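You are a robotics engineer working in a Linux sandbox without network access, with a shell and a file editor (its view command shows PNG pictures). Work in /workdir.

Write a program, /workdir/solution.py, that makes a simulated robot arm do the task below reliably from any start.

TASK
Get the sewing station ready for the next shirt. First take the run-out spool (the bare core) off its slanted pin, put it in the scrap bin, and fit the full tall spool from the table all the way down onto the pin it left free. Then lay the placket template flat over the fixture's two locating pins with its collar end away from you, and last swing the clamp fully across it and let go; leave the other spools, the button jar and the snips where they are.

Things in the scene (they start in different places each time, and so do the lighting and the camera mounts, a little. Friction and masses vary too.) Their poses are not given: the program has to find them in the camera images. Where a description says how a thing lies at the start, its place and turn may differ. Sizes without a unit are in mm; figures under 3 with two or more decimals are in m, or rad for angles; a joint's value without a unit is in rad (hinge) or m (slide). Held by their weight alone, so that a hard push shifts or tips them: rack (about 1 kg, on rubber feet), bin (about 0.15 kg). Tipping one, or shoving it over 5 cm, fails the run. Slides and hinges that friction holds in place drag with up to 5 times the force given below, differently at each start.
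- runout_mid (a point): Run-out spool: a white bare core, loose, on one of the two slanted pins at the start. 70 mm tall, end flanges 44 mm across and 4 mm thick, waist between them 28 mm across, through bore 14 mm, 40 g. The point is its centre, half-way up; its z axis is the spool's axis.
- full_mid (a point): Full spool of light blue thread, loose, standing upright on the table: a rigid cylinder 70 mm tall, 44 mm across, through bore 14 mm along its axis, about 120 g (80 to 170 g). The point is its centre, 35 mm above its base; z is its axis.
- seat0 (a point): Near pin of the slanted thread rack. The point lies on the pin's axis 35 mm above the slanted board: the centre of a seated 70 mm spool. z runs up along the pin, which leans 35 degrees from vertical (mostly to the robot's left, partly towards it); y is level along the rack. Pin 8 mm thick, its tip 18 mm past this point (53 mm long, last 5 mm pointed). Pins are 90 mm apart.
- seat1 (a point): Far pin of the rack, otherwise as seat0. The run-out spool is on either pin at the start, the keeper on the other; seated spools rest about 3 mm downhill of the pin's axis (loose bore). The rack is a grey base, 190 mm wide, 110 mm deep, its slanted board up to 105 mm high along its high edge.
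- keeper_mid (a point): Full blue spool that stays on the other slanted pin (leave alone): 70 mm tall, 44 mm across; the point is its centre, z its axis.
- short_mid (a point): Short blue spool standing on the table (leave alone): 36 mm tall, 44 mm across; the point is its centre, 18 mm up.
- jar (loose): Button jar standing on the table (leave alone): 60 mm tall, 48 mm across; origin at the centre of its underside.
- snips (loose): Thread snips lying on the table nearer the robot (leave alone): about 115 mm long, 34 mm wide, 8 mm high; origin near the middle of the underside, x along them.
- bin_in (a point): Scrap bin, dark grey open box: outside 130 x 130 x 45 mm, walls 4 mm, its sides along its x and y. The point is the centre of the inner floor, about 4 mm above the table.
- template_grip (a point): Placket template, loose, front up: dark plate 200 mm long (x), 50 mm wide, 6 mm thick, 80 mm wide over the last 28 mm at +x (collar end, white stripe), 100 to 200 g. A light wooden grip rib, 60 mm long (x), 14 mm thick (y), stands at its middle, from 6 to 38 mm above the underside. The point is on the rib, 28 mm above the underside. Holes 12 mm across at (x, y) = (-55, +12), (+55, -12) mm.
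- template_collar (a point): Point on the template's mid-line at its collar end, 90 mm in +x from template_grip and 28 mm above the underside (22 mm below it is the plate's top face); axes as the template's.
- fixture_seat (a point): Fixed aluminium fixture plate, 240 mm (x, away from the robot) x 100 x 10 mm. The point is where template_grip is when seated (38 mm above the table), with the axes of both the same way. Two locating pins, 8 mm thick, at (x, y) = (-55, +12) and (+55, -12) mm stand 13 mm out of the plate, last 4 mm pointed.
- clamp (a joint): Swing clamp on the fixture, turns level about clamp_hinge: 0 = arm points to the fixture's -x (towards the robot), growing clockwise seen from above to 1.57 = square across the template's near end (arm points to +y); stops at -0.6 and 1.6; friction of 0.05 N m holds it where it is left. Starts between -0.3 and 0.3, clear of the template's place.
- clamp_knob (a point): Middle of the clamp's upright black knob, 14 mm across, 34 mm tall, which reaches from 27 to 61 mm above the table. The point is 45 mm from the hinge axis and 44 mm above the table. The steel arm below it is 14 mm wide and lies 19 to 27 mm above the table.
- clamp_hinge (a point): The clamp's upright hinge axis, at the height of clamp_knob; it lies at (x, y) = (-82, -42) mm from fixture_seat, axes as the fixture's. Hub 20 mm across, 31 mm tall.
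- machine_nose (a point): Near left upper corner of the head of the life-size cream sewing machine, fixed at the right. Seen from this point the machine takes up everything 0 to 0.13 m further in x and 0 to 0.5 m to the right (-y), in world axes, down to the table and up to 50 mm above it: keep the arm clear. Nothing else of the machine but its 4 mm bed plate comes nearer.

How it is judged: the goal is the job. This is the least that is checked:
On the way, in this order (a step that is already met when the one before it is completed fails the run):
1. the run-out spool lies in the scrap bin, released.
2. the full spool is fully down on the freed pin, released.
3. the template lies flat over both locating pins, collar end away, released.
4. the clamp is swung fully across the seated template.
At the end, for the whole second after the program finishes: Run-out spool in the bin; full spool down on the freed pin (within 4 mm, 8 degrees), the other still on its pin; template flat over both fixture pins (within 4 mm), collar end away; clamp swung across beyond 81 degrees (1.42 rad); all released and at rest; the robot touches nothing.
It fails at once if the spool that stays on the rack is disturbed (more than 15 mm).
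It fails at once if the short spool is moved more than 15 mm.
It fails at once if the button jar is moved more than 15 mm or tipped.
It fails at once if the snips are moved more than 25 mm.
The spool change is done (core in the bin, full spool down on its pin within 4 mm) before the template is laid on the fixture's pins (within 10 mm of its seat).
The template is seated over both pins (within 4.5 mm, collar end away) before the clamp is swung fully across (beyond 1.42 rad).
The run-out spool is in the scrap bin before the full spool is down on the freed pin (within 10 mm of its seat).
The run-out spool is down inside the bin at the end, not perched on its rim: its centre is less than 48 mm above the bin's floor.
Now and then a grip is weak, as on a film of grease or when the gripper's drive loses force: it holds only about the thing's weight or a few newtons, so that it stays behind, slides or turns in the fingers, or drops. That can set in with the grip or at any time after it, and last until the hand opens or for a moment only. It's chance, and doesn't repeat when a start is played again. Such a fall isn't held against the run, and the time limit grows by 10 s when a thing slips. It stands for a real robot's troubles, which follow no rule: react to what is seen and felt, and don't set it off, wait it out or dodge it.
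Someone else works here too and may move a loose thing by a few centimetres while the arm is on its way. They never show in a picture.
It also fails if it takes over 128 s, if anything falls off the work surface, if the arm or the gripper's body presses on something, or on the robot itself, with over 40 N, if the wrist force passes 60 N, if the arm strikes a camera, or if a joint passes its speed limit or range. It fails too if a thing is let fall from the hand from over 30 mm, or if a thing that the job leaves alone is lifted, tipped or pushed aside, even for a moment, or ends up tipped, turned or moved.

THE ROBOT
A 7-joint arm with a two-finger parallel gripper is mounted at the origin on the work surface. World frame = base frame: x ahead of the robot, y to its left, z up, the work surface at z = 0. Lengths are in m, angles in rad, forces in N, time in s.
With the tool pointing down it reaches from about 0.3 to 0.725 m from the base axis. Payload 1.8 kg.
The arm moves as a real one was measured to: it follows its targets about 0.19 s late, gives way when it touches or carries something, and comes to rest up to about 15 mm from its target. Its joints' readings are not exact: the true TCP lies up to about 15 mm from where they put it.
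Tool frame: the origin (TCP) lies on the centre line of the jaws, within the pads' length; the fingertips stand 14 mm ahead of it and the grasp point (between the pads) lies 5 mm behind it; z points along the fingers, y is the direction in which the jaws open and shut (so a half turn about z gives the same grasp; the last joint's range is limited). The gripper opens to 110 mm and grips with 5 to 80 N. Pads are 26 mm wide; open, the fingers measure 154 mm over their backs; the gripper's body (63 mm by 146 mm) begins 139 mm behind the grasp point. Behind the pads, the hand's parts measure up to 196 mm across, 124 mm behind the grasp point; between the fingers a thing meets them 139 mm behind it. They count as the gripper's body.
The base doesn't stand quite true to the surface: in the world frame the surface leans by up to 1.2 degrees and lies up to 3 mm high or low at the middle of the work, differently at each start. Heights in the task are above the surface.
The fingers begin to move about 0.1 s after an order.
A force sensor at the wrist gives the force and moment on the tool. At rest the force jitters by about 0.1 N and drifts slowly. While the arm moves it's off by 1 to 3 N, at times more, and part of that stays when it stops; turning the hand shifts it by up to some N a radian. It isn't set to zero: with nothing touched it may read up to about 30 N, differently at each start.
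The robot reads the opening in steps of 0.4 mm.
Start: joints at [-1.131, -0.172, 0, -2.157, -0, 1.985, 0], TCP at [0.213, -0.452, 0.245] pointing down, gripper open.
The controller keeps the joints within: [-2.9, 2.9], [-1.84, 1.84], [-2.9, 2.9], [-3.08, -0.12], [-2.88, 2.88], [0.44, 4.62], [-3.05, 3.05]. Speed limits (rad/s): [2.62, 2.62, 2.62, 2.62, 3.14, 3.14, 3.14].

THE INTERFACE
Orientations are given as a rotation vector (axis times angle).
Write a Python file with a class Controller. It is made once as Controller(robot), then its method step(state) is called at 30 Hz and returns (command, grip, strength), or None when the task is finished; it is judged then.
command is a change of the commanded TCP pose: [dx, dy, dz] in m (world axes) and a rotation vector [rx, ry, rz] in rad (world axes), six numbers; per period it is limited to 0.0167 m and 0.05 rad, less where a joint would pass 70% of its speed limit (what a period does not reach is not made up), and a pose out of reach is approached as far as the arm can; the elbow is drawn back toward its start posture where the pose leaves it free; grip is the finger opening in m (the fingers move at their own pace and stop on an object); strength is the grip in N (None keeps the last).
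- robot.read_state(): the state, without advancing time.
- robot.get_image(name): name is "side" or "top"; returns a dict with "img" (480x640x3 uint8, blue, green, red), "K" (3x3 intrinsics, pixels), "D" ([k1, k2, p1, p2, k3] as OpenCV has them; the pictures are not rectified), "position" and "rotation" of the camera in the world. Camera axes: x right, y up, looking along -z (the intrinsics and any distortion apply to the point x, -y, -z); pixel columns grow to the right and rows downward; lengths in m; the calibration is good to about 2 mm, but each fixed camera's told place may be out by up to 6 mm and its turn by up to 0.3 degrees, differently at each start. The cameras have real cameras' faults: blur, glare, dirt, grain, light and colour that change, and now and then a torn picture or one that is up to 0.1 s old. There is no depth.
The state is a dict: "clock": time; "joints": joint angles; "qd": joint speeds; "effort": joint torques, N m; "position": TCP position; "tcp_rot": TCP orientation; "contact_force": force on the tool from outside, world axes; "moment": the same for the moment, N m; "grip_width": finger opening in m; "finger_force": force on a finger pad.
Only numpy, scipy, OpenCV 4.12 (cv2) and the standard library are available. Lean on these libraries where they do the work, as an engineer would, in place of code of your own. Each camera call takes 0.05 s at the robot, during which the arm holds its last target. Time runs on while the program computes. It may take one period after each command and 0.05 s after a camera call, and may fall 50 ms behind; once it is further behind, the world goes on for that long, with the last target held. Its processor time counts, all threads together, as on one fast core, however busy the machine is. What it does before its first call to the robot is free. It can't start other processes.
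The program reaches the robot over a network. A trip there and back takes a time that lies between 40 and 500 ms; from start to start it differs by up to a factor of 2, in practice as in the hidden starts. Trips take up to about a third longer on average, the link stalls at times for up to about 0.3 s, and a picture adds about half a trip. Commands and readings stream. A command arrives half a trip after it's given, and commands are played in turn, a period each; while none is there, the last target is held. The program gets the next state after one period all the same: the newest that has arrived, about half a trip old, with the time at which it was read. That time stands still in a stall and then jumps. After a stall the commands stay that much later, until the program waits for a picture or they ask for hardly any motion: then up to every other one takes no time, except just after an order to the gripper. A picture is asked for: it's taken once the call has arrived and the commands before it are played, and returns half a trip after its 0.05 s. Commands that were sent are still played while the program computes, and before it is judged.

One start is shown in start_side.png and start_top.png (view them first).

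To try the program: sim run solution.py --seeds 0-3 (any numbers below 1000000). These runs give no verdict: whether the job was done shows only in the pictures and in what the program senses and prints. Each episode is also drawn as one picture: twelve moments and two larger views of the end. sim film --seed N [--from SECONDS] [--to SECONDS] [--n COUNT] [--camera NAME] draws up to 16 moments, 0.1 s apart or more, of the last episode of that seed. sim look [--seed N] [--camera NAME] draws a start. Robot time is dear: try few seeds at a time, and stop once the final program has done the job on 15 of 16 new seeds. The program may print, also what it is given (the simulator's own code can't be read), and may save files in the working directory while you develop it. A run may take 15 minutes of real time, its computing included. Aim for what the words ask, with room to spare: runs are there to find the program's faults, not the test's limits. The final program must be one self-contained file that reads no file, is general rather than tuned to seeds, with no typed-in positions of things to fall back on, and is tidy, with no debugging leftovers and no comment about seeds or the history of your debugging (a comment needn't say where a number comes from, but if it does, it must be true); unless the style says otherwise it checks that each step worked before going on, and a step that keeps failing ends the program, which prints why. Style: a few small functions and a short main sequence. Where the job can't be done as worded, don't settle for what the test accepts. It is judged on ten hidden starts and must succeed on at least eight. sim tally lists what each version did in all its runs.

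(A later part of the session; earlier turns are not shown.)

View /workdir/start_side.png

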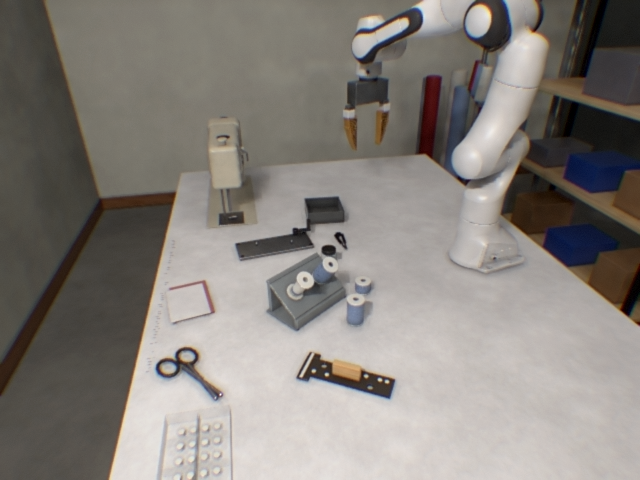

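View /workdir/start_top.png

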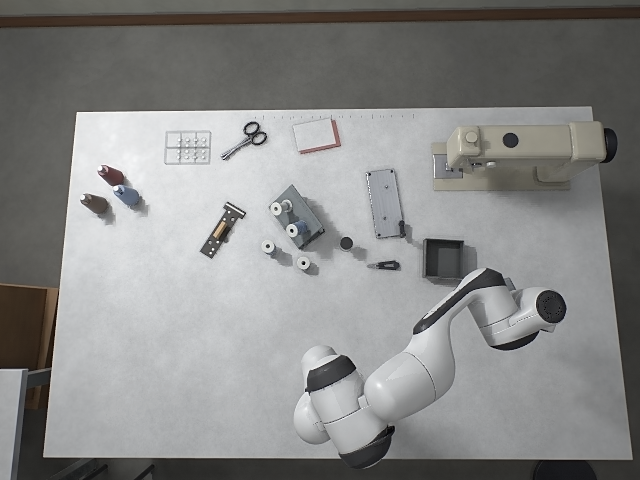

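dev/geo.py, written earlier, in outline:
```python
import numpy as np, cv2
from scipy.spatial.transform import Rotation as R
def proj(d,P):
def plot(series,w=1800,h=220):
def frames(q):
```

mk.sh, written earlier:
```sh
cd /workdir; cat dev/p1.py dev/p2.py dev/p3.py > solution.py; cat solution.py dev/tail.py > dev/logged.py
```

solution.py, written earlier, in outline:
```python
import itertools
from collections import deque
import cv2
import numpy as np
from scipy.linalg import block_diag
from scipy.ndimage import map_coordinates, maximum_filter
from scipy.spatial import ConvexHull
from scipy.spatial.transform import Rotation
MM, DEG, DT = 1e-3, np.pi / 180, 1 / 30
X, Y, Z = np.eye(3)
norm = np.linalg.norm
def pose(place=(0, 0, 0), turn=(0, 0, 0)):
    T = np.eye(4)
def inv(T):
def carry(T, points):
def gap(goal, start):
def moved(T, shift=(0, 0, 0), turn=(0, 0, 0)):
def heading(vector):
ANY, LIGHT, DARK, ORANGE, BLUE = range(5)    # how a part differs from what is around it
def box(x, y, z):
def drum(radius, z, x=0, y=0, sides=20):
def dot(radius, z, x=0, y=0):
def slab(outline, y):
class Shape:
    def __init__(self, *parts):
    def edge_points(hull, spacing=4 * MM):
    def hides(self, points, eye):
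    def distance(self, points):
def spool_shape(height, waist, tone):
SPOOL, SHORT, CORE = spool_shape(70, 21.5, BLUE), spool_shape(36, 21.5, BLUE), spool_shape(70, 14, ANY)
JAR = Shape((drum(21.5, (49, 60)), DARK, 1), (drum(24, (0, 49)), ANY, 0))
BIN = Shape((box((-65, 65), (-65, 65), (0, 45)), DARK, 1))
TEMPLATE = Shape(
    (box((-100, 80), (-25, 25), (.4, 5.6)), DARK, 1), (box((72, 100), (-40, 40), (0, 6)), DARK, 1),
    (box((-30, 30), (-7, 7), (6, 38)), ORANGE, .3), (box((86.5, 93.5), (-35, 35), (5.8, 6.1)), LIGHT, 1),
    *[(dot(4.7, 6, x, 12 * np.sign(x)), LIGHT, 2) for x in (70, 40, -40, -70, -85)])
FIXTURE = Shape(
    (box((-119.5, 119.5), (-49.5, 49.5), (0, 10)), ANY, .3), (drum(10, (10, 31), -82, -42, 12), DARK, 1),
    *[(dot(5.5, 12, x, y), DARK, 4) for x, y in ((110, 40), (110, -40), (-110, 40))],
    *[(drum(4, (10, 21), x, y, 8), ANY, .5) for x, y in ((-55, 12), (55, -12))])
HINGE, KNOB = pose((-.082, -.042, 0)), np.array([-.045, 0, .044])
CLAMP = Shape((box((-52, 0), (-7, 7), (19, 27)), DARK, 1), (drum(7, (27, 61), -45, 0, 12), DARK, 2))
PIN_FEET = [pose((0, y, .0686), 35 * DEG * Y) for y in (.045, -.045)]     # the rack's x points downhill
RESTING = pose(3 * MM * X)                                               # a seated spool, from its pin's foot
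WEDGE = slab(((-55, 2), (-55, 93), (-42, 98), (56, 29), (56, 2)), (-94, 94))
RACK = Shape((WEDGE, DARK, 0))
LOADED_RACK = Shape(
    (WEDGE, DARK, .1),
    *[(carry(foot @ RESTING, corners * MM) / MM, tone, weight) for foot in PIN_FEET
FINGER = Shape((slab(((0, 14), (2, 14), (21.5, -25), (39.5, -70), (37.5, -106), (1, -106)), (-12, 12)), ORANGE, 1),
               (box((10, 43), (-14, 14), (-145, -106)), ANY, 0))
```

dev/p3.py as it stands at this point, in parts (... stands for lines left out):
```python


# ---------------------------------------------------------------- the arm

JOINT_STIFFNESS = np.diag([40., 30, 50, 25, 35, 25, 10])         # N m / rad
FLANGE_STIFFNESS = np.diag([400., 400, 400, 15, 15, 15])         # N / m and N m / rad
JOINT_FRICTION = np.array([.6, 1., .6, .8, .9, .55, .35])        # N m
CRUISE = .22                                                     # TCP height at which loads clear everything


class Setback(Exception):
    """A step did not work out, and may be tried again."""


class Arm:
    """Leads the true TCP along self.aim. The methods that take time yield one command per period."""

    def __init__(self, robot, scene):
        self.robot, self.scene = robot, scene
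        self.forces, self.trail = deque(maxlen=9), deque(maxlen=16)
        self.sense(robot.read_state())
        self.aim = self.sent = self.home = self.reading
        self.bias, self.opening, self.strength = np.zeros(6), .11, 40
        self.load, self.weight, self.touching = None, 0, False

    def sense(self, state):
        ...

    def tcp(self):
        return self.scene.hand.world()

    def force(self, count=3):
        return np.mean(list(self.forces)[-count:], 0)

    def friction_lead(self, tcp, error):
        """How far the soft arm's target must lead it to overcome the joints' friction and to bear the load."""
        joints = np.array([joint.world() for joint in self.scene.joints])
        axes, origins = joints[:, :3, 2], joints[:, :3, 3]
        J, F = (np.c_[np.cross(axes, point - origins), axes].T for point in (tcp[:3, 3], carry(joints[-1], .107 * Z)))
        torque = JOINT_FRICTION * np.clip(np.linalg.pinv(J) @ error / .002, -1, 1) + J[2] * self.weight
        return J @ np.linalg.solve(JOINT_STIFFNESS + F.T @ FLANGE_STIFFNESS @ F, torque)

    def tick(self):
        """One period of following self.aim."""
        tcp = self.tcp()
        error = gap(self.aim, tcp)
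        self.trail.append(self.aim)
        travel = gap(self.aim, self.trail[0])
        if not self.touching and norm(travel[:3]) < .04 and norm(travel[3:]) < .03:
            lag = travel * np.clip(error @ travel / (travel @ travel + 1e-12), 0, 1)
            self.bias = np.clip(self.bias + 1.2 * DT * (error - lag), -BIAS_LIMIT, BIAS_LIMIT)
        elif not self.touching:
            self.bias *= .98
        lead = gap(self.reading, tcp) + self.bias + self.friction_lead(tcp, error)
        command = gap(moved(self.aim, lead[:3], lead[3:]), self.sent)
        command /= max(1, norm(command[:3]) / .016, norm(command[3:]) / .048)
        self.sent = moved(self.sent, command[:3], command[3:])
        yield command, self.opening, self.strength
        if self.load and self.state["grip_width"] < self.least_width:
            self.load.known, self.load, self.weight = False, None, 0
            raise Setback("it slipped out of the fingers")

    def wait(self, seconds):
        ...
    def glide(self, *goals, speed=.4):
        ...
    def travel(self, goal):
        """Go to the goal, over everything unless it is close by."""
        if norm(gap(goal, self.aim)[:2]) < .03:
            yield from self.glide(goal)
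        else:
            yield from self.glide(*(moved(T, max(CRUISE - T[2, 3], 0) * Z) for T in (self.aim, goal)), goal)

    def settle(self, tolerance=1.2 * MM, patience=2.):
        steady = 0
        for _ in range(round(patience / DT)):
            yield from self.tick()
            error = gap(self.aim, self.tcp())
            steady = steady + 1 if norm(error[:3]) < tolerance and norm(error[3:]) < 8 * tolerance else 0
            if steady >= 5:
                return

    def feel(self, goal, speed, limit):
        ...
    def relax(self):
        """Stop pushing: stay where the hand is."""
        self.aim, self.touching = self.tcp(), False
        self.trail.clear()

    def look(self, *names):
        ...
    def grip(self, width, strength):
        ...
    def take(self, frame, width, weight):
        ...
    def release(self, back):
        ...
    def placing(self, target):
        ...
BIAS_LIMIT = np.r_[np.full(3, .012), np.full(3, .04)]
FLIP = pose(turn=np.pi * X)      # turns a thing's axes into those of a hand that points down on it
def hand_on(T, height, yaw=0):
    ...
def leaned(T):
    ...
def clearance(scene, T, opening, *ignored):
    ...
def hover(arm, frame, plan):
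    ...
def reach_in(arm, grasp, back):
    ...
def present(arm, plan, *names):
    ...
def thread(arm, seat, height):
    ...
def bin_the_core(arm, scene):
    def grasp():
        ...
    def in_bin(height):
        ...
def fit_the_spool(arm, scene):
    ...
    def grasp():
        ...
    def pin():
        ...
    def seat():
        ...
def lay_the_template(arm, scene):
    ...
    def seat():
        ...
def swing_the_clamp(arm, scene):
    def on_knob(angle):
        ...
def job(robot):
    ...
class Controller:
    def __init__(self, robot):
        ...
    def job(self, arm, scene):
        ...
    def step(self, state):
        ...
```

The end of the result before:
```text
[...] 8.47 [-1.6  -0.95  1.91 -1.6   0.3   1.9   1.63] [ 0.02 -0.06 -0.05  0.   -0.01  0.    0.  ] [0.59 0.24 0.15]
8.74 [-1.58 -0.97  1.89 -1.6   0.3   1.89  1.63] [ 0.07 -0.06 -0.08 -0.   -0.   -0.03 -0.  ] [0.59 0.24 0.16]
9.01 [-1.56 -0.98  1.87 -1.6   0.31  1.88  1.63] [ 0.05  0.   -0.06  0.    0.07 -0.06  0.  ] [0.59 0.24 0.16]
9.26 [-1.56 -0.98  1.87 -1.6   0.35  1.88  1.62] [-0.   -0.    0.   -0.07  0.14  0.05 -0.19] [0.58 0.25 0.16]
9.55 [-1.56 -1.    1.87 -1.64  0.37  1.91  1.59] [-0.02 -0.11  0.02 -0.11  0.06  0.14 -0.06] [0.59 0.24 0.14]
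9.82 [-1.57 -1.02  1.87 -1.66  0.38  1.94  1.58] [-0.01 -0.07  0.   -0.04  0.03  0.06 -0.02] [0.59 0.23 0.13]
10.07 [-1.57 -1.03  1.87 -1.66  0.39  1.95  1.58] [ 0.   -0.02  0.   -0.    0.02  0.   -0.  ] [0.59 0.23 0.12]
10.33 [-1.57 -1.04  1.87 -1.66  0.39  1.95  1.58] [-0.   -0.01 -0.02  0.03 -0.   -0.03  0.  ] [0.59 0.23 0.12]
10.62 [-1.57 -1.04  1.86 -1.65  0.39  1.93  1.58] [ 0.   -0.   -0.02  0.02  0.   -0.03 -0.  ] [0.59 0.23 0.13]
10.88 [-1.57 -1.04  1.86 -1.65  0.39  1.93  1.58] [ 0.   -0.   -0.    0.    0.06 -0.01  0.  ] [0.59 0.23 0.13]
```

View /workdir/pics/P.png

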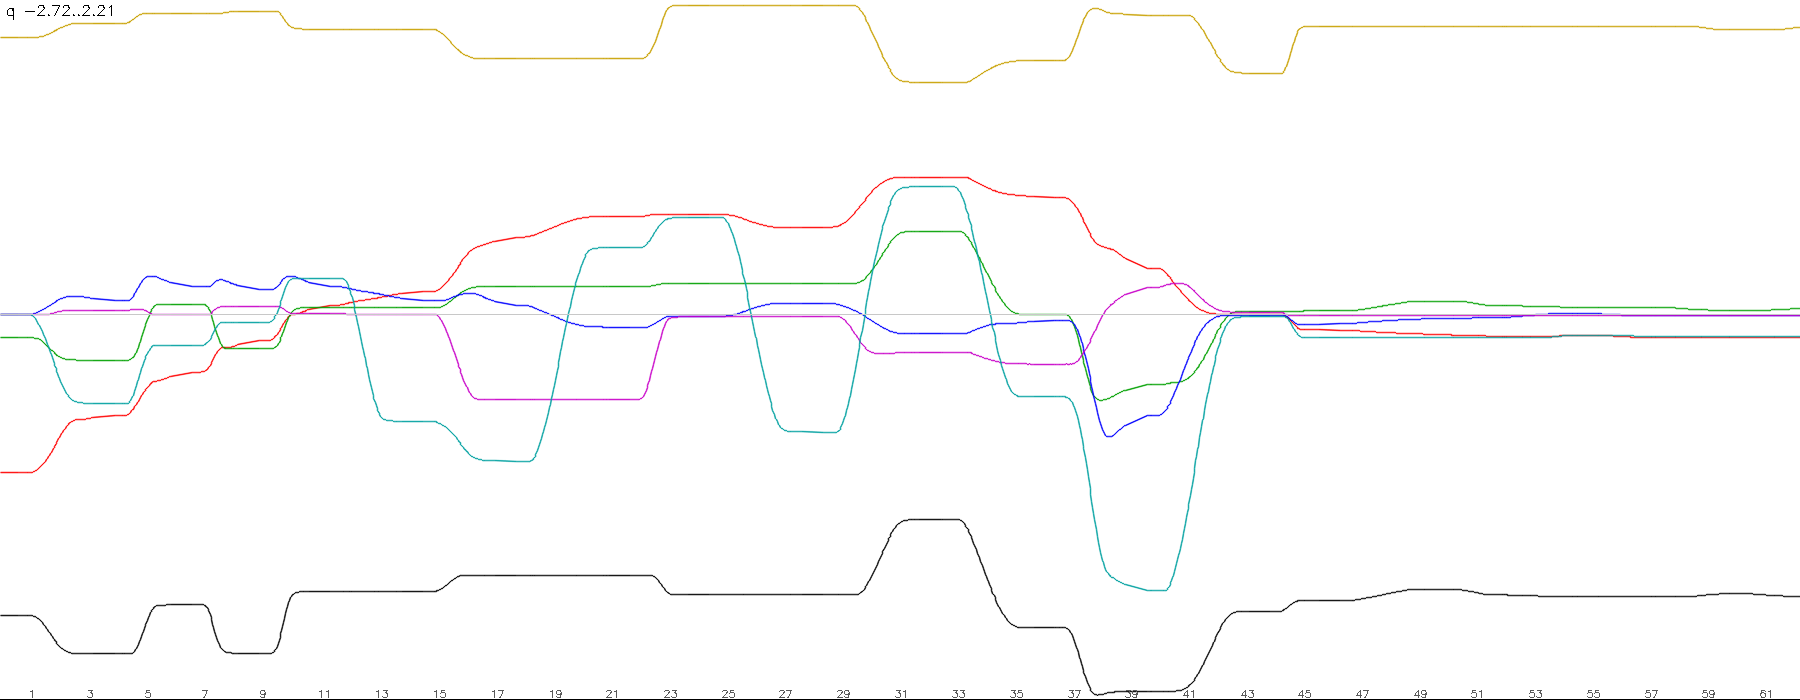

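```bash
cd /workdir; cat > dev/armsim.py <<'E'
import numpy as np
from geo import frames,R
from collections import deque
Q0=np.array([-1.131,-.172,0,-2.157,0,1.985,0])
def kin(q):
    F=frames(q);T=F[-1].copy();T[:3,3]+=.3343*T[:3,2];z=F[:,:3,2];o=F[:,:3,3]
    jac=lambda p:np.r_[np.cross(z,p-o).T,z.T]
    return T,jac,F
def gap(a,b): return np.r_[a[:3,3]-b[:3,3],R.from_matrix(a[:3,:3]@b[:3,:3].T).as_rotvec()]
MASS=[(2,(0,-.03,-.07),3.),(2,(.03,.03,-.06),2.3),(3,(-.05,.1,.02),2.6),(4,(0,.04,-.11),2.7),(5,(.06,0,0),1.8),(6,(0,0,.08),.7),(6,(0,0,.17),1.3)]
class Sim:
    def __init__(s,kn=.015,fric=1.,trip=6,arm=.1,damp=1.,dly=1,rw=1):
        s.qc=Q0.copy();s.q=Q0.copy();s.v=np.zeros(7);s.kn=kn;s.t=0;s.lost=0;s.arm=arm;s.damp=damp
        s.f=np.array([.65,1.07,.65,.87,1.,.6,.39])*fric;s.cq=deque([np.zeros(6)]*(trip//2+dly));s.sq=deque([s.state()]*(trip-trip//2));s.F=np.zeros(3)
    def state(s):
        T=kin(s.q)[0];return dict(clock=s.t,joints=s.q.copy(),qd=s.v.copy(),position=T[:3,3],tcp_rot=R.from_matrix(T[:3,:3]).as_rotvec(),contact_force=np.zeros(3),grip_width=.05,finger_force=0)
    def step(s,c):
        s.cq.append(c);c=s.cq.popleft()
        T,jac,_=kin(s.qc);G=T.copy();G[:3,3]+=c[:3];G[:3,:3]=R.from_rotvec(c[3:]).as_matrix()@T[:3,:3]
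        q=s.qc.copy()
        for i in range(3):
            if i: T,jac,_=kin(q)
            J=jac(T[:3,3]);P=np.linalg.pinv(J);q=q+P@gap(G,T)
            if i==0: q=q+(np.eye(7)-P@J)[:,2]*-s.qc[2]*s.kn
        k=max(1,(abs(q-s.qc)*30/(.7*np.array([2.62]*4+[3.14]*3))).max());s.lost+=(1-1/k)*np.linalg.norm(c[:3]);s.peak=(abs(q-s.qc)*30/(.7*np.array([2.62]*4+[3.14]*3))).max();s.qc=s.qc+(q-s.qc)/k
        T,jac,F=kin(s.q);Jf=jac(F[-1,:3,3]+.107*F[-1,:3,2]);M=np.eye(7)*s.arm
        for k,p,m in MASS:
            J=jac(F[k,:3,:3]@p+F[k,:3,3])*(np.arange(7)<=k);M+=m*J[:3].T@J[:3]+.004*m*J[3:].T@J[3:]
        K=np.diag([40.,30,50,25,35,25,10])+Jf.T@np.diag([400.]*3+[15]*3)@Jf;D=s.damp*(np.diag([4.,6,5,5,3,2,1])+Jf.T@np.diag([37.]*3+[2]*3)@Jf)
        ext=jac(T[:3,3])[:3].T@s.F;h=1/120;A=M+h*D
        for i in range(4):
            b=M@s.v+h*(K@(s.qc-s.q)+ext);v=s.v.copy()
            for it in range(12):
                for j in range(7):
                    r=b[j]-A[j]@v+A[j,j]*v[j];v[j]=np.sign(r)*max(abs(r)-h*s.f[j],0)/A[j,j]
            s.v=v;s.q=s.q+h*v
        s.t+=1/30;s.sq.append(s.state());return s.sq.popleft()
if __name__=='__main__':
    import pickle,glob,cv2
    from geo import plot
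    from multiprocessing import Pool
    log,pics=pickle.load(open(sorted(glob.glob('data/ex_*'))[0],'rb'))
    t=np.array([l[0]['clock'] for l in log]);Q=np.array([l[0]['joints'] for l in log]);P=np.array([l[0]['position'] for l in log])
    def run(kw):
        s=Sim(**kw);out=[];st=s.state();pp,pr=log[0][0]['position'],R.from_rotvec(log[0][0]['tcp_rot'])
        for i,l in enumerate(log):
            if i and t[i]-t[i-1]>.5:
                kn=s.kn;s.kn=0
                for k in range(15): st=s.step(np.zeros(6))
                s.kn=kn
            out.append(np.r_[st['joints'],st['position']]);r=R.from_rotvec(l[2]);st=s.step(np.r_[l[1]-pp,(r*pr.inv()).as_rotvec()]);pp,pr=l[1],r
        return np.array(out)
    KW=[dict(kn=k,trip=tr,damp=d) for k,tr,d in ((.02,6,1),(.03,6,1),(.04,6,1),(.05,6,1),(.03,7,1),(.03,8,1),(.03,6,1.3),(.03,5,1.3))]
    O=Pool(4).map(run,KW);e=[]
    for kw,o in zip(KW,O): e.append(np.abs(o[:,7:]-P).mean());print(kw,np.abs(o[:,2]-Q[:,2]).mean(),e[-1]*1e3)
    o=O[np.argmin(e)];C=np.array([l[1] for l in log])
    cv2.imwrite('pics/P.png',plot([('q3',t,np.c_[o[:,2],Q[:,2]])]+[('e',t,np.clip(np.c_[o[:,7+a]-C[:,a],P[:,a]-C[:,a]]*1e3,-20,20)) for a in range(3)]))
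E
OMP_NUM_THREADS=1 python3 dev/armsim.py
```

View /workdir/pics/P.png

```text
{'kn': 0.02, 'trip': 6, 'damp': 1} 0.037787529226859726 3.030650810512479
{'kn': 0.03, 'trip': 6, 'damp': 1} 0.03436575232994386 3.059738376685821
{'kn': 0.04, 'trip': 6, 'damp': 1} 0.04738506926664921 3.100394935517912
{'kn': 0.05, 'trip': 6, 'damp': 1} 0.057202552367476345 3.133821337563598
{'kn': 0.03, 'trip': 7, 'damp': 1} 0.03323331666916843 2.5182479210130047
{'kn': 0.03, 'trip': 8, 'damp': 1} 0.03258730992501706 2.0982302675946682
{'kn': 0.03, 'trip': 6, 'damp': 1.3} 0.033331787699811495 2.733061368345651
{'kn': 0.03, 'trip': 5, 'damp': 1.3} 0.03454866915112671 3.253734165542581
```

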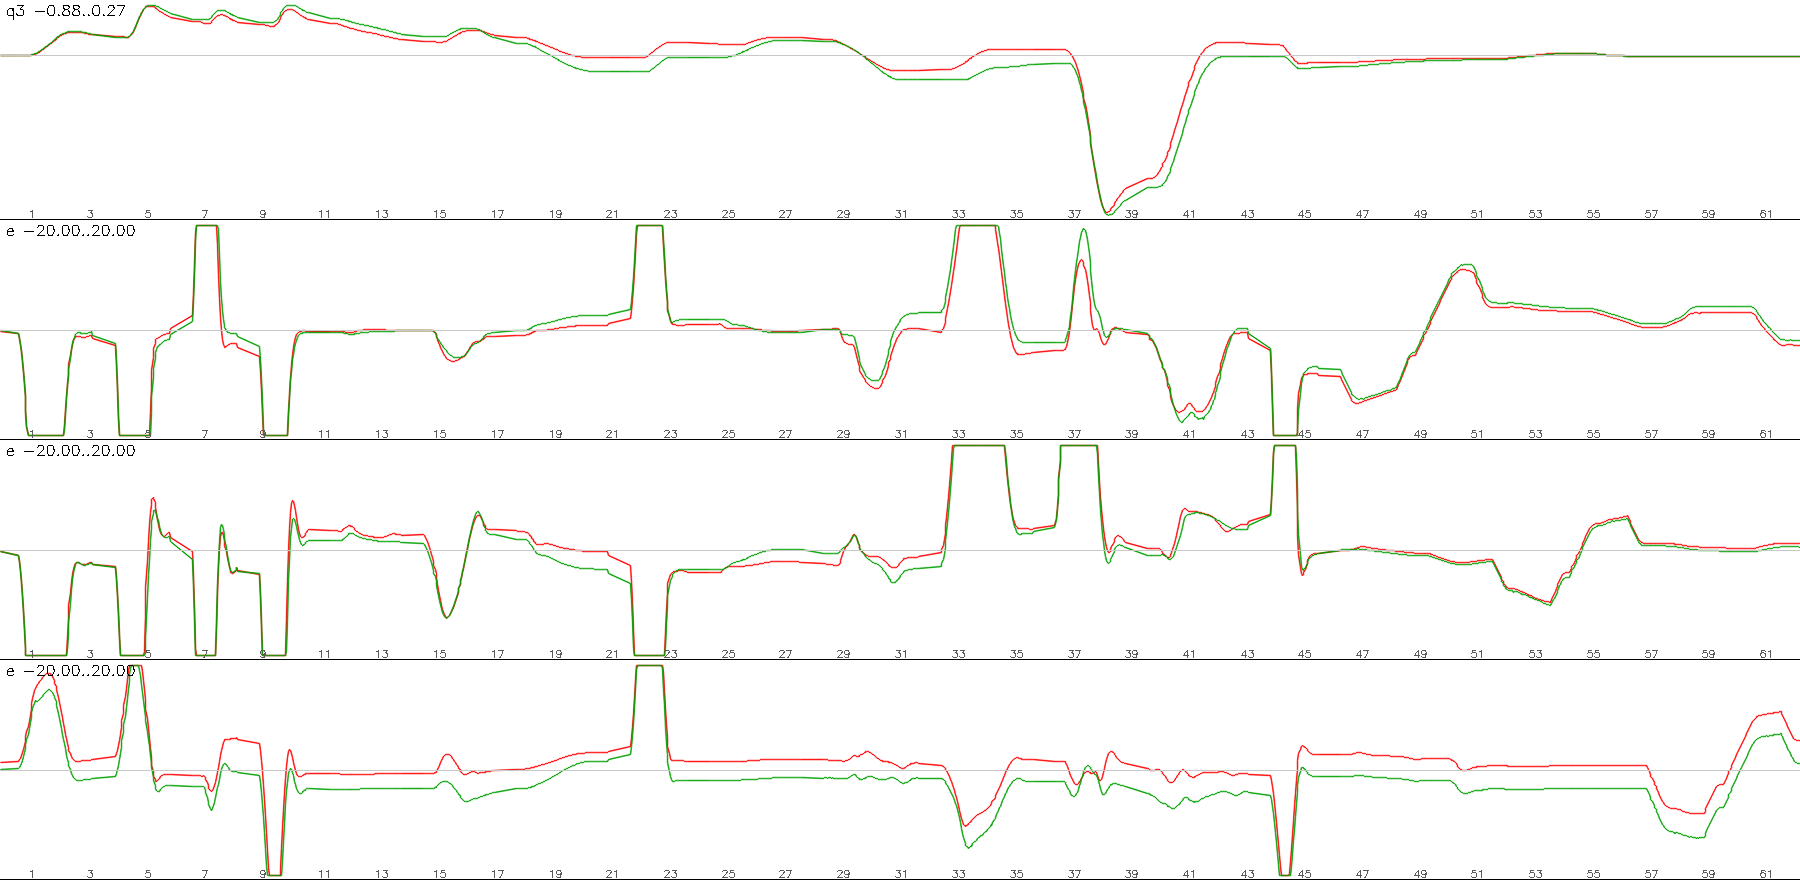

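```bash
cd /workdir; python3 - <<'E'
s=open('dev/p3.py').read()
a=s.index('    def friction_lead');b=s.index('        command = gap(moved(self.aim')
s=s[:a]+'''    def lead(self, tcp):
        """How far the soft arm's target must lead self.aim: for friction, load, sag and the joints' errors."""
        joints = np.array([joint.world() for joint in self.scene.joints])
        axes, origins = joints[:, :3, 2], joints[:, :3, 3]
        J, F = (np.c_[np.cross(axes, point - origins), axes].T for point in (tcp[:3, 3], carry(joints[-1], .107 * Z)))
        self.trail.append(self.aim)
        step, travel, error = gap(self.aim, self.trail[-2]), gap(self.aim, self.trail[0]), gap(self.aim, tcp)
        error -= travel * np.clip(error @ travel / (travel @ travel + 1e-12), 0, 1)    # lag along the path is no error
        if self.touching or norm(travel[:3]) > PP['fast'] or norm(travel[3:]) > .03:
            error[:] = 0
        drive = np.linalg.pinv(J) @ (step / PP['w'] + error * PP['g'] * DT)
        self.slip = np.clip(self.slip + drive, -1, 1)
        self.bias = np.clip(self.bias + np.repeat([PP['ki'], PP['kr']], 3) * DT * np.clip(error, -PP['cl'] * BIAS_LIMIT, PP['cl'] * BIAS_LIMIT), -BIAS_LIMIT, BIAS_LIMIT)
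        torque = PP['f'] * JOINT_FRICTION * self.slip + J[2] * self.weight
        give = J @ np.linalg.solve(JOINT_STIFFNESS + F.T @ FLANGE_STIFFNESS @ F, torque)
        return gap(self.reading, tcp) + self.bias + give

    def tick(self):
        """One period of following self.aim."""
        lead = self.lead(self.tcp())
'''+s[b:]
s=s.replace("self.aim = self.sent = self.home = self.reading\n","self.aim = self.sent = self.home = self.reading\n        self.trail.append(self.aim)\n        self.slip = np.zeros(7)\n")
s=s.replace("        self.trail.clear()\n","        self.trail.extend([self.aim] * self.trail.maxlen)\n")
s=s.replace("JOINT_FRICTION = np.array([.6, 1., .6, .8, .9, .55, .35])","PP = dict(fast=.04, w=.002, g=300, ki=.8, kr=.5, cl=.25, f=.9, acc=2.2)\nJOINT_FRICTION = np.array([.65, 1.07, .65, .87, 1., .6, .39])")
a=s.index('    def glide');b=s.index('    def settle')
s=s[:a]+'''    def follow(self, goals, begins, times):
        """Add up smooth straight legs to each of the goals, which may overlap in time."""
        start = self.aim
        legs = [gap(b, a) for a, b in zip((start, *goals), goals)]
        for now in np.arange(DT, max(np.add(begins, times)) + DT, DT):
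            self.aim = start
            for leg, share in zip(legs, np.clip((now - np.array(begins)) / times, 0, 1)):
                self.aim = moved(self.aim, *(leg * share ** 2 * (3 - 2 * share)).reshape(2, 3))
            yield from self.tick()

    def glide(self, goal, speed=.4):
        yield from self.follow([goal], [0], [duration(self.aim, goal, speed)])

    def travel(self, goal):
        """Go to the goal over everything. The hand stays upright on the way, or the elbow would swing out."""
        if norm(gap(goal, self.aim)[:2]) < .05:
            return (yield from self.glide(goal))
        up, over = (moved(T, max(CRUISE - T[2, 3], 0) * Z) for T in (self.aim, goal))
        stops = [self.aim, up, upright(up), upright(over), over, goal]
        rise, right, cross, lean, sink = (duration(a, b) for a, b in zip(stops, stops[1:]))
        leave = max(rise - .35, 0)
        arrive = leave + max(cross, right, lean)
        yield from self.follow(stops[1:], [0, leave, arrive - cross, arrive - lean + .3, arrive - .3], [rise, right, cross, lean, sink])

'''+s[b:]
s=s.replace('''class Setback''','''def duration(start, goal, speed=.4):
    shift, turn = norm(gap(goal, start).reshape(2, 3), axis=1)
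    return max(1.5 * shift / speed, 1.5 * turn / 1.1, PP['acc'] * shift ** .5, 1.4 * turn ** .5, .2)


def upright(T):
    return moved(T, turn=Rotation.align_vectors(-Z, T[:3, 2])[0].as_rotvec())


class Setback''')
open('dev/p3.py','w').write(s)
E
sh dev/mk.sh; cat > dev/tune.py <<'E'
import sys;sys.path.insert(0,'/workdir')
import solution as S,numpy as np,cv2
from armsim import Sim
from geo import plot
from multiprocessing import Pool
np.set_printoptions(precision=2,suppress=True,linewidth=200,legacy='1.25')
X,Y,Z,D=S.X,S.Y,S.Z,S.DEG
def run(a):
    pp,seed=a;S.PP.update(pp);r=np.random.default_rng(seed);u=r.uniform
    sim=Sim(kn=.025,trip=int(u(5,12)),fric=u(.85,1.15,7));sim.F=np.array([0,0,-u(.5,2.2)])
    class Rb:
        def read_state(s): return sim.state()
    sc=S.Scene();arm=S.Arm(Rb(),sc);res=[];log=[]
    def act(): return S.gap(S.pose(sim.state()['position'],sim.state()['tcp_rot']),arm.aim)
    def down(T,h,v):
        yield from arm.travel(T@S.pose(-(h+.025)*Z));yield from arm.wait(.45);v0=np.linalg.norm(sc.motion(sc.hand,arm.tcp()[:3,3])[:3,[j.slot.start+5 for j in sc.joints]]@sim.v)
        for i in range(12): sim.step(np.zeros(6))
        T=S.moved(T,r.normal(0,.002,3))
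        yield from arm.glide(T@S.pose(-h*Z));t=sim.t;yield from arm.settle(1.5e-3,2.);t=sim.t-t;e=[]
        for c in arm.feel(T,v,5):
            yield c;g=act();e.append((np.linalg.norm((T[:3,:3].T@g[:3])[:2])*1e3,np.linalg.norm(g[3:])/D))
        e=np.array(e);res.append((t,e[8:-8,0].max(),e[8:-8,1].max(),np.linalg.norm(act()[:3])*1e3,v0*1e3))
        yield from arm.glide(T@S.pose(-.07*Z))
    def job():
        pin=S.pose((u(.5,.7),u(0,.26),.069),u(105,135)*D*Z)@S.pose(turn=35*D*Y)
        yield from down(S.hand_on(pin,.062,np.pi),.035,.06)
        yield from arm.travel(S.hand_on(S.pose((u(.38,.52),u(-.48,-.27),0)),.14,-.5))
        yield from down(S.hand_on(S.pose((u(.37,.57),u(-.03,.32),0)),.048,u(-100,80)*D),.05,.06)
        yield from down(S.hand_on(pin,.085,np.pi),.025,.03)
        yield from down(S.hand_on(S.pose((u(.4,.63),u(.27,.44),0)),.027,u(-70,5)*D),.04,.06)
        fx=S.hand_on(S.pose((u(.46,.69),u(-.26,-.08),0)),.037,u(-12,12)*D)
        yield from arm.travel(S.leaned(fx@S.pose(-.1*Z)));yield from arm.wait(.5)
        yield from down(fx,.024,.03)
    for c in job():
        arm.sense(sim.step(c[0]));log.append((sim.t,*act(),*sim.q,sim.peak))
    return np.array(res),np.array(log),sim.lost
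def ev(pp,n=8,show=False):
    o=pool.map(run,[(pp,s) for s in range(n)]);r=np.vstack([x[0] for x in o])
    if show:
        for x in o: print(np.abs(x[1][:,7:]).max(0),x[2],x[1][-1,0])
        l=o[0][1];cv2.imwrite('pics/P.png',plot([('e',l[:,0],np.clip(l[:,1:4]*1e3,-8,8)),('r',l[:,0],np.clip(l[:,4:7]/D,-2,2)),('q',l[:,0],l[:,7:14])],h=300))
    c=r.mean(0)@[1,1.5,1,.7,.05]+np.mean([x[1][-1,0] for x in o])/10
    print({k:round(v,4) for k,v in pp.items()},r.mean(0),r.max(0),'%.2f'%c,flush=True);return c
if __name__=='__main__':
    pool=Pool(4);best=dict(S.PP);b=ev(best,show=True)
    if len(sys.argv)>1:
      for rep in range(2):
        for k,m in (('g',2),('ki',1.6),('f',1.12),('w',2),('kr',2),('cl',2),('acc',1.25),('fast',2)):
            for f in (m,1/m):
                p=dict(best);p[k]*=f;c=ev(p)
                if c<b: b,best=c,p;break
      ev(best,16,True)
E
time OMP_NUM_THREADS=1 python3 dev/tune.py 1
```

View /workdir/pics/P.png

```text
[1.13 0.94 0.67 2.44 0.75 2.51 2.07 1.98] 0.0018969300033657831 40.36666666666694
[1.13 0.69 1.27 2.58 0.79 2.52 2.27 1.29] 0.003427322376244932 39.600000000000314
[1.13 0.5  0.68 2.42 0.78 2.47 2.18 0.89] 0.0 38.50000000000038
[1.13 0.68 1.32 2.53 0.8  2.44 2.14 0.83] 0.0 40.333333333333606
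[1.13 0.63 0.78 2.5  0.81 2.43 2.17 0.85] 0.0 41.80000000000019
[1.13 0.69 0.62 2.38 0.76 2.48 2.04 0.77] 0.0 42.166666666666835
[1.13 0.53 1.08 2.64 0.93 2.56 1.94 0.82] 0.0 39.9000000000003
[1.13 0.55 0.75 2.43 0.8  2.49 2.15 0.99] 0.0 42.400000000000155
{'fast': 0.04, 'w': 0.002, 'g': 300, 'ki': 0.8, 'kr': 0.5, 'cl': 0.25, 'f': 0.9, 'acc': 2.2} [ 1.72  2.03  0.41  1.89 20.32] [ 2.    6.31  1.37  5.16 45.33] 11.58
{'fast': 0.04, 'w': 0.002, 'g': 600, 'ki': 0.8, 'kr': 0.5, 'cl': 0.25, 'f': 0.9, 'acc': 2.2} [ 1.59  1.91  0.37  2.01 21.55] [ 2.    5.58  1.31  5.56 45.33] 11.30
{'fast': 0.04, 'w': 0.002, 'g': 600, 'ki': 1.28, 'kr': 0.5, 'cl': 0.25, 'f': 0.9, 'acc': 2.2} [ 1.71  2.21  0.37  2.32 22.01] [ 2.    4.78  1.27  5.47 45.33] 12.17
{'fast': 0.04, 'w': 0.002, 'g': 600, 'ki': 0.5, 'kr': 0.5, 'cl': 0.25, 'f': 0.9, 'acc': 2.2} [ 1.62  1.81  0.36  2.18 21.4 ] [ 2.    5.53  1.33  5.86 45.33] 11.30
{'fast': 0.04, 'w': 0.002, 'g': 600, 'ki': 0.5, 'kr': 0.5, 'cl': 0.25, 'f': 1.008, 'acc': 2.2} [ 1.7   1.78  0.37  2.5  21.86] [ 2.    4.57  1.19  6.39 45.34] 11.64
{'fast': 0.04, 'w': 0.002, 'g': 600, 'ki': 0.5, 'kr': 0.5, 'cl': 0.25, 'f': 0.8036, 'acc': 2.2} [ 1.61  1.73  0.36  2.05 21.03] [ 2.    5.05  1.27  5.31 45.16] 11.06
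{'fast': 0.04, 'w': 0.004, 'g': 600, 'ki': 0.5, 'kr': 0.5, 'cl': 0.25, 'f': 0.8036, 'acc': 2.2} [ 1.55  1.81  0.37  1.94 21.49] [ 2.    5.47  1.26  5.38 44.52] 11.04
{'fast': 0.04, 'w': 0.004, 'g': 600, 'ki': 0.5, 'kr': 1.0, 'cl': 0.25, 'f': 0.8036, 'acc': 2.2} [ 1.53  1.97  0.44  2.26 21.47] [ 2.    5.56  1.21  5.59 44.86] 11.54
{'fast': 0.04, 'w': 0.004, 'g': 600, 'ki': 0.5, 'kr': 0.25, 'cl': 0.25, 'f': 0.8036, 'acc': 2.2} [ 1.62  1.61  0.34  1.84 21.55] [ 2.    3.81  1.27  5.31 44.52] 10.76
{'fast': 0.04, 'w': 0.004, 'g': 600, 'ki': 0.5, 'kr': 0.25, 'cl': 0.5, 'f': 0.8036, 'acc': 2.2} [ 1.63  1.66  0.36  1.78 21.57] [ 2.    4.56  1.34  5.17 44.52] 10.83
{'fast': 0.04, 'w': 0.004, 'g': 600, 'ki': 0.5, 'kr': 0.25, 'cl': 0.125, 'f': 0.8036, 'acc': 2.2} [ 1.68  1.64  0.35  2.11 21.51] [ 2.    3.47  1.26  5.8  44.52] 11.08
{'fast': 0.04, 'w': 0.004, 'g': 600, 'ki': 0.5, 'kr': 0.25, 'cl': 0.25, 'f': 0.8036, 'acc': 2.75} [ 1.52  1.69  0.33  1.8  19.3 ] [ 2.    4.98  1.15  5.05 46.1 ] 10.85
{'fast': 0.04, 'w': 0.004, 'g': 600, 'ki': 0.5, 'kr': 0.25, 'cl': 0.25, 'f': 0.8036, 'acc': 1.76} [ 1.63  1.76  0.37  1.85 25.83] [ 2.    4.72  1.45  5.48 46.77] 11.06
{'fast': 0.08, 'w': 0.004, 'g': 600, 'ki': 0.5, 'kr': 0.25, 'cl': 0.25, 'f': 0.8036, 'acc': 2.2} [ 1.56  1.67  0.36  1.83 22.76] [ 2.    5.38  1.29  5.31 44.52] 10.82
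{'fast': 0.02, 'w': 0.004, 'g': 600, 'ki': 0.5, 'kr': 0.25, 'cl': 0.25, 'f': 0.8036, 'acc': 2.2} [ 1.65  1.83  0.36  1.92 20.19] [ 2.    5.39  1.18  4.6  44.52] 11.13
{'fast': 0.04, 'w': 0.004, 'g': 1200, 'ki': 0.5, 'kr': 0.25, 'cl': 0.25, 'f': 0.8036, 'acc': 2.2} [ 1.55  1.67  0.34  1.94 23.73] [ 2.    3.54  1.47  5.6  44.52] 10.92
{'fast': 0.04, 'w': 0.004, 'g': 300.0, 'ki': 0.5, 'kr': 0.25, 'cl': 0.25, 'f': 0.8036, 'acc': 2.2} [ 1.68  1.73  0.37  1.78 20.33] [ 2.    4.71  1.35  4.88 44.52] 10.95
{'fast': 0.04, 'w': 0.004, 'g': 600, 'ki': 0.8, 'kr': 0.25, 'cl': 0.25, 'f': 0.8036, 'acc': 2.2} [ 1.68  1.75  0.34  1.75 21.75] [ 2.    4.04  1.38  5.14 44.52] 11.00
{'fast': 0.04, 'w': 0.004, 'g': 600, 'ki': 0.3125, 'kr': 0.25, 'cl': 0.25, 'f': 0.8036, 'acc': 2.2} [ 1.68  1.75  0.35  2.18 21.39] [ 2.    5.46  1.28  5.7  44.52] 11.30
{'fast': 0.04, 'w': 0.004, 'g': 600, 'ki': 0.5, 'kr': 0.25, 'cl': 0.25, 'f': 0.9, 'acc': 2.2} [ 1.65  1.7   0.35  2.16 22.03] [ 2.    3.34  1.45  5.86 46.29] 11.19
{'fast': 0.04, 'w': 0.004, 'g': 600, 'ki': 0.5, 'kr': 0.25, 'cl': 0.25, 'f': 0.7175, 'acc': 2.2} [ 1.62  1.63  0.36  1.72 21.2 ] [ 2.    5.85  1.24  4.95 44.43] 10.71
{'fast': 0.04, 'w': 0.008, 'g': 600, 'ki': 0.5, 'kr': 0.25, 'cl': 0.25, 'f': 0.7175, 'acc': 2.2} [ 1.63  1.76  0.35  1.93 21.24] [ 2.    4.82  1.21  4.97 44.1 ] 11.06
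{'fast': 0.04, 'w': 0.002, 'g': 600, 'ki': 0.5, 'kr': 0.25, 'cl': 0.25, 'f': 0.7175, 'acc': 2.2} [ 1.62  1.68  0.4   1.75 20.79] [ 2.    5.77  1.23  4.89 44.99] 10.82
{'fast': 0.04, 'w': 0.004, 'g': 600, 'ki': 0.5, 'kr': 0.5, 'cl': 0.25, 'f': 0.7175, 'acc': 2.2} [ 1.58  1.68  0.33  1.83 21.16] [ 2.    5.88  1.22  4.99 44.43] 10.78
{'fast': 0.04, 'w': 0.004, 'g': 600, 'ki': 0.5, 'kr': 0.125, 'cl': 0.25, 'f': 0.7175, 'acc': 2.2} [ 1.59  1.66  0.42  1.74 21.33] [ 2.    5.81  1.26  4.92 44.43] 10.80
{'fast': 0.04, 'w': 0.004, 'g': 600, 'ki': 0.5, 'kr': 0.25, 'cl': 0.5, 'f': 0.7175, 'acc': 2.2} [ 1.54  1.73  0.39  1.72 21.24] [ 2.    6.    1.4   4.73 44.43] 10.76
{'fast': 0.04, 'w': 0.004, 'g': 600, 'ki': 0.5, 'kr': 0.25, 'cl': 0.125, 'f': 0.7175, 'acc': 2.2} [ 1.67  1.61  0.36  1.93 21.19] [ 2.    4.14  1.24  5.62 44.43] 10.90
{'fast': 0.04, 'w': 0.004, 'g': 600, 'ki': 0.5, 'kr': 0.25, 'cl': 0.25, 'f': 0.7175, 'acc': 2.75} [ 1.51  1.62  0.34  1.65 19.03] [ 2.    5.88  1.26  4.67 45.92] 10.62
{'fast': 0.08, 'w': 0.004, 'g': 600, 'ki': 0.5, 'kr': 0.25, 'cl': 0.25, 'f': 0.7175, 'acc': 2.75} [ 1.42  1.55  0.34  1.65 19.02] [ 2.    5.89  1.26  4.66 45.92] 10.38
[1.13 0.95 0.67 2.44 0.75 2.51 2.07 1.16] 0.0005189632105149206 41.86666666666685
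[1.13 0.68 1.26 2.58 0.81 2.52 2.29 1.15] 0.0010978906632143513 41.6000000000002
[1.13 0.49 0.68 2.42 0.78 2.47 2.18 0.87] 0.0 38.933333333333685
[1.13 0.68 1.29 2.52 0.8  2.44 2.14 0.83] 0.0 41.000000000000234
[1.13 0.63 0.78 2.49 0.81 2.43 2.17 0.85] 0.0 43.63333333333342
[1.13 0.68 0.62 2.38 0.76 2.48 2.04 0.69] 0.0 43.43333333333343
[1.13 0.53 1.07 2.64 0.93 2.55 1.93 0.82] 0.0 40.533333333333594
[1.13 0.55 0.74 2.43 0.8  2.49 2.15 0.9 ] 0.0 43.96666666666673
[1.13 0.43 0.72 2.41 0.85 2.48 2.13 0.86] 0.0 42.00000000000018
[1.13 0.58 0.75 2.45 0.77 2.48 2.25 0.83] 0.0 44.5666666666667
[1.13 0.7  0.66 2.41 0.87 2.48 2.03 0.62] 0.0 47.499999999999865
[1.13 0.43 0.66 2.43 0.82 2.52 2.05 0.86] 0.0 41.56666666666687
[1.13 0.63 0.53 2.32 0.86 2.43 1.91 0.86] 0.0 41.53333333333354
[1.13 0.48 0.54 2.48 0.87 2.51 1.86 0.77] 0.0 43.70000000000008
[1.13 0.64 0.75 2.46 0.76 2.41 2.24 0.71] 0.0 43.46666666666676
[1.13 0.52 0.64 2.57 0.88 2.54 1.92 0.65] 0.0 45.56666666666664
{'fast': 0.08, 'w': 0.004, 'g': 600, 'ki': 0.5, 'kr': 0.25, 'cl': 0.25, 'f': 0.7175, 'acc': 2.75} [ 1.54  1.53  0.35  1.78 18.08] [ 2.    5.89  1.26  6.37 45.92] 10.61

real	3m23.352s
user	13m0.052s
sys	0m0.229s
```

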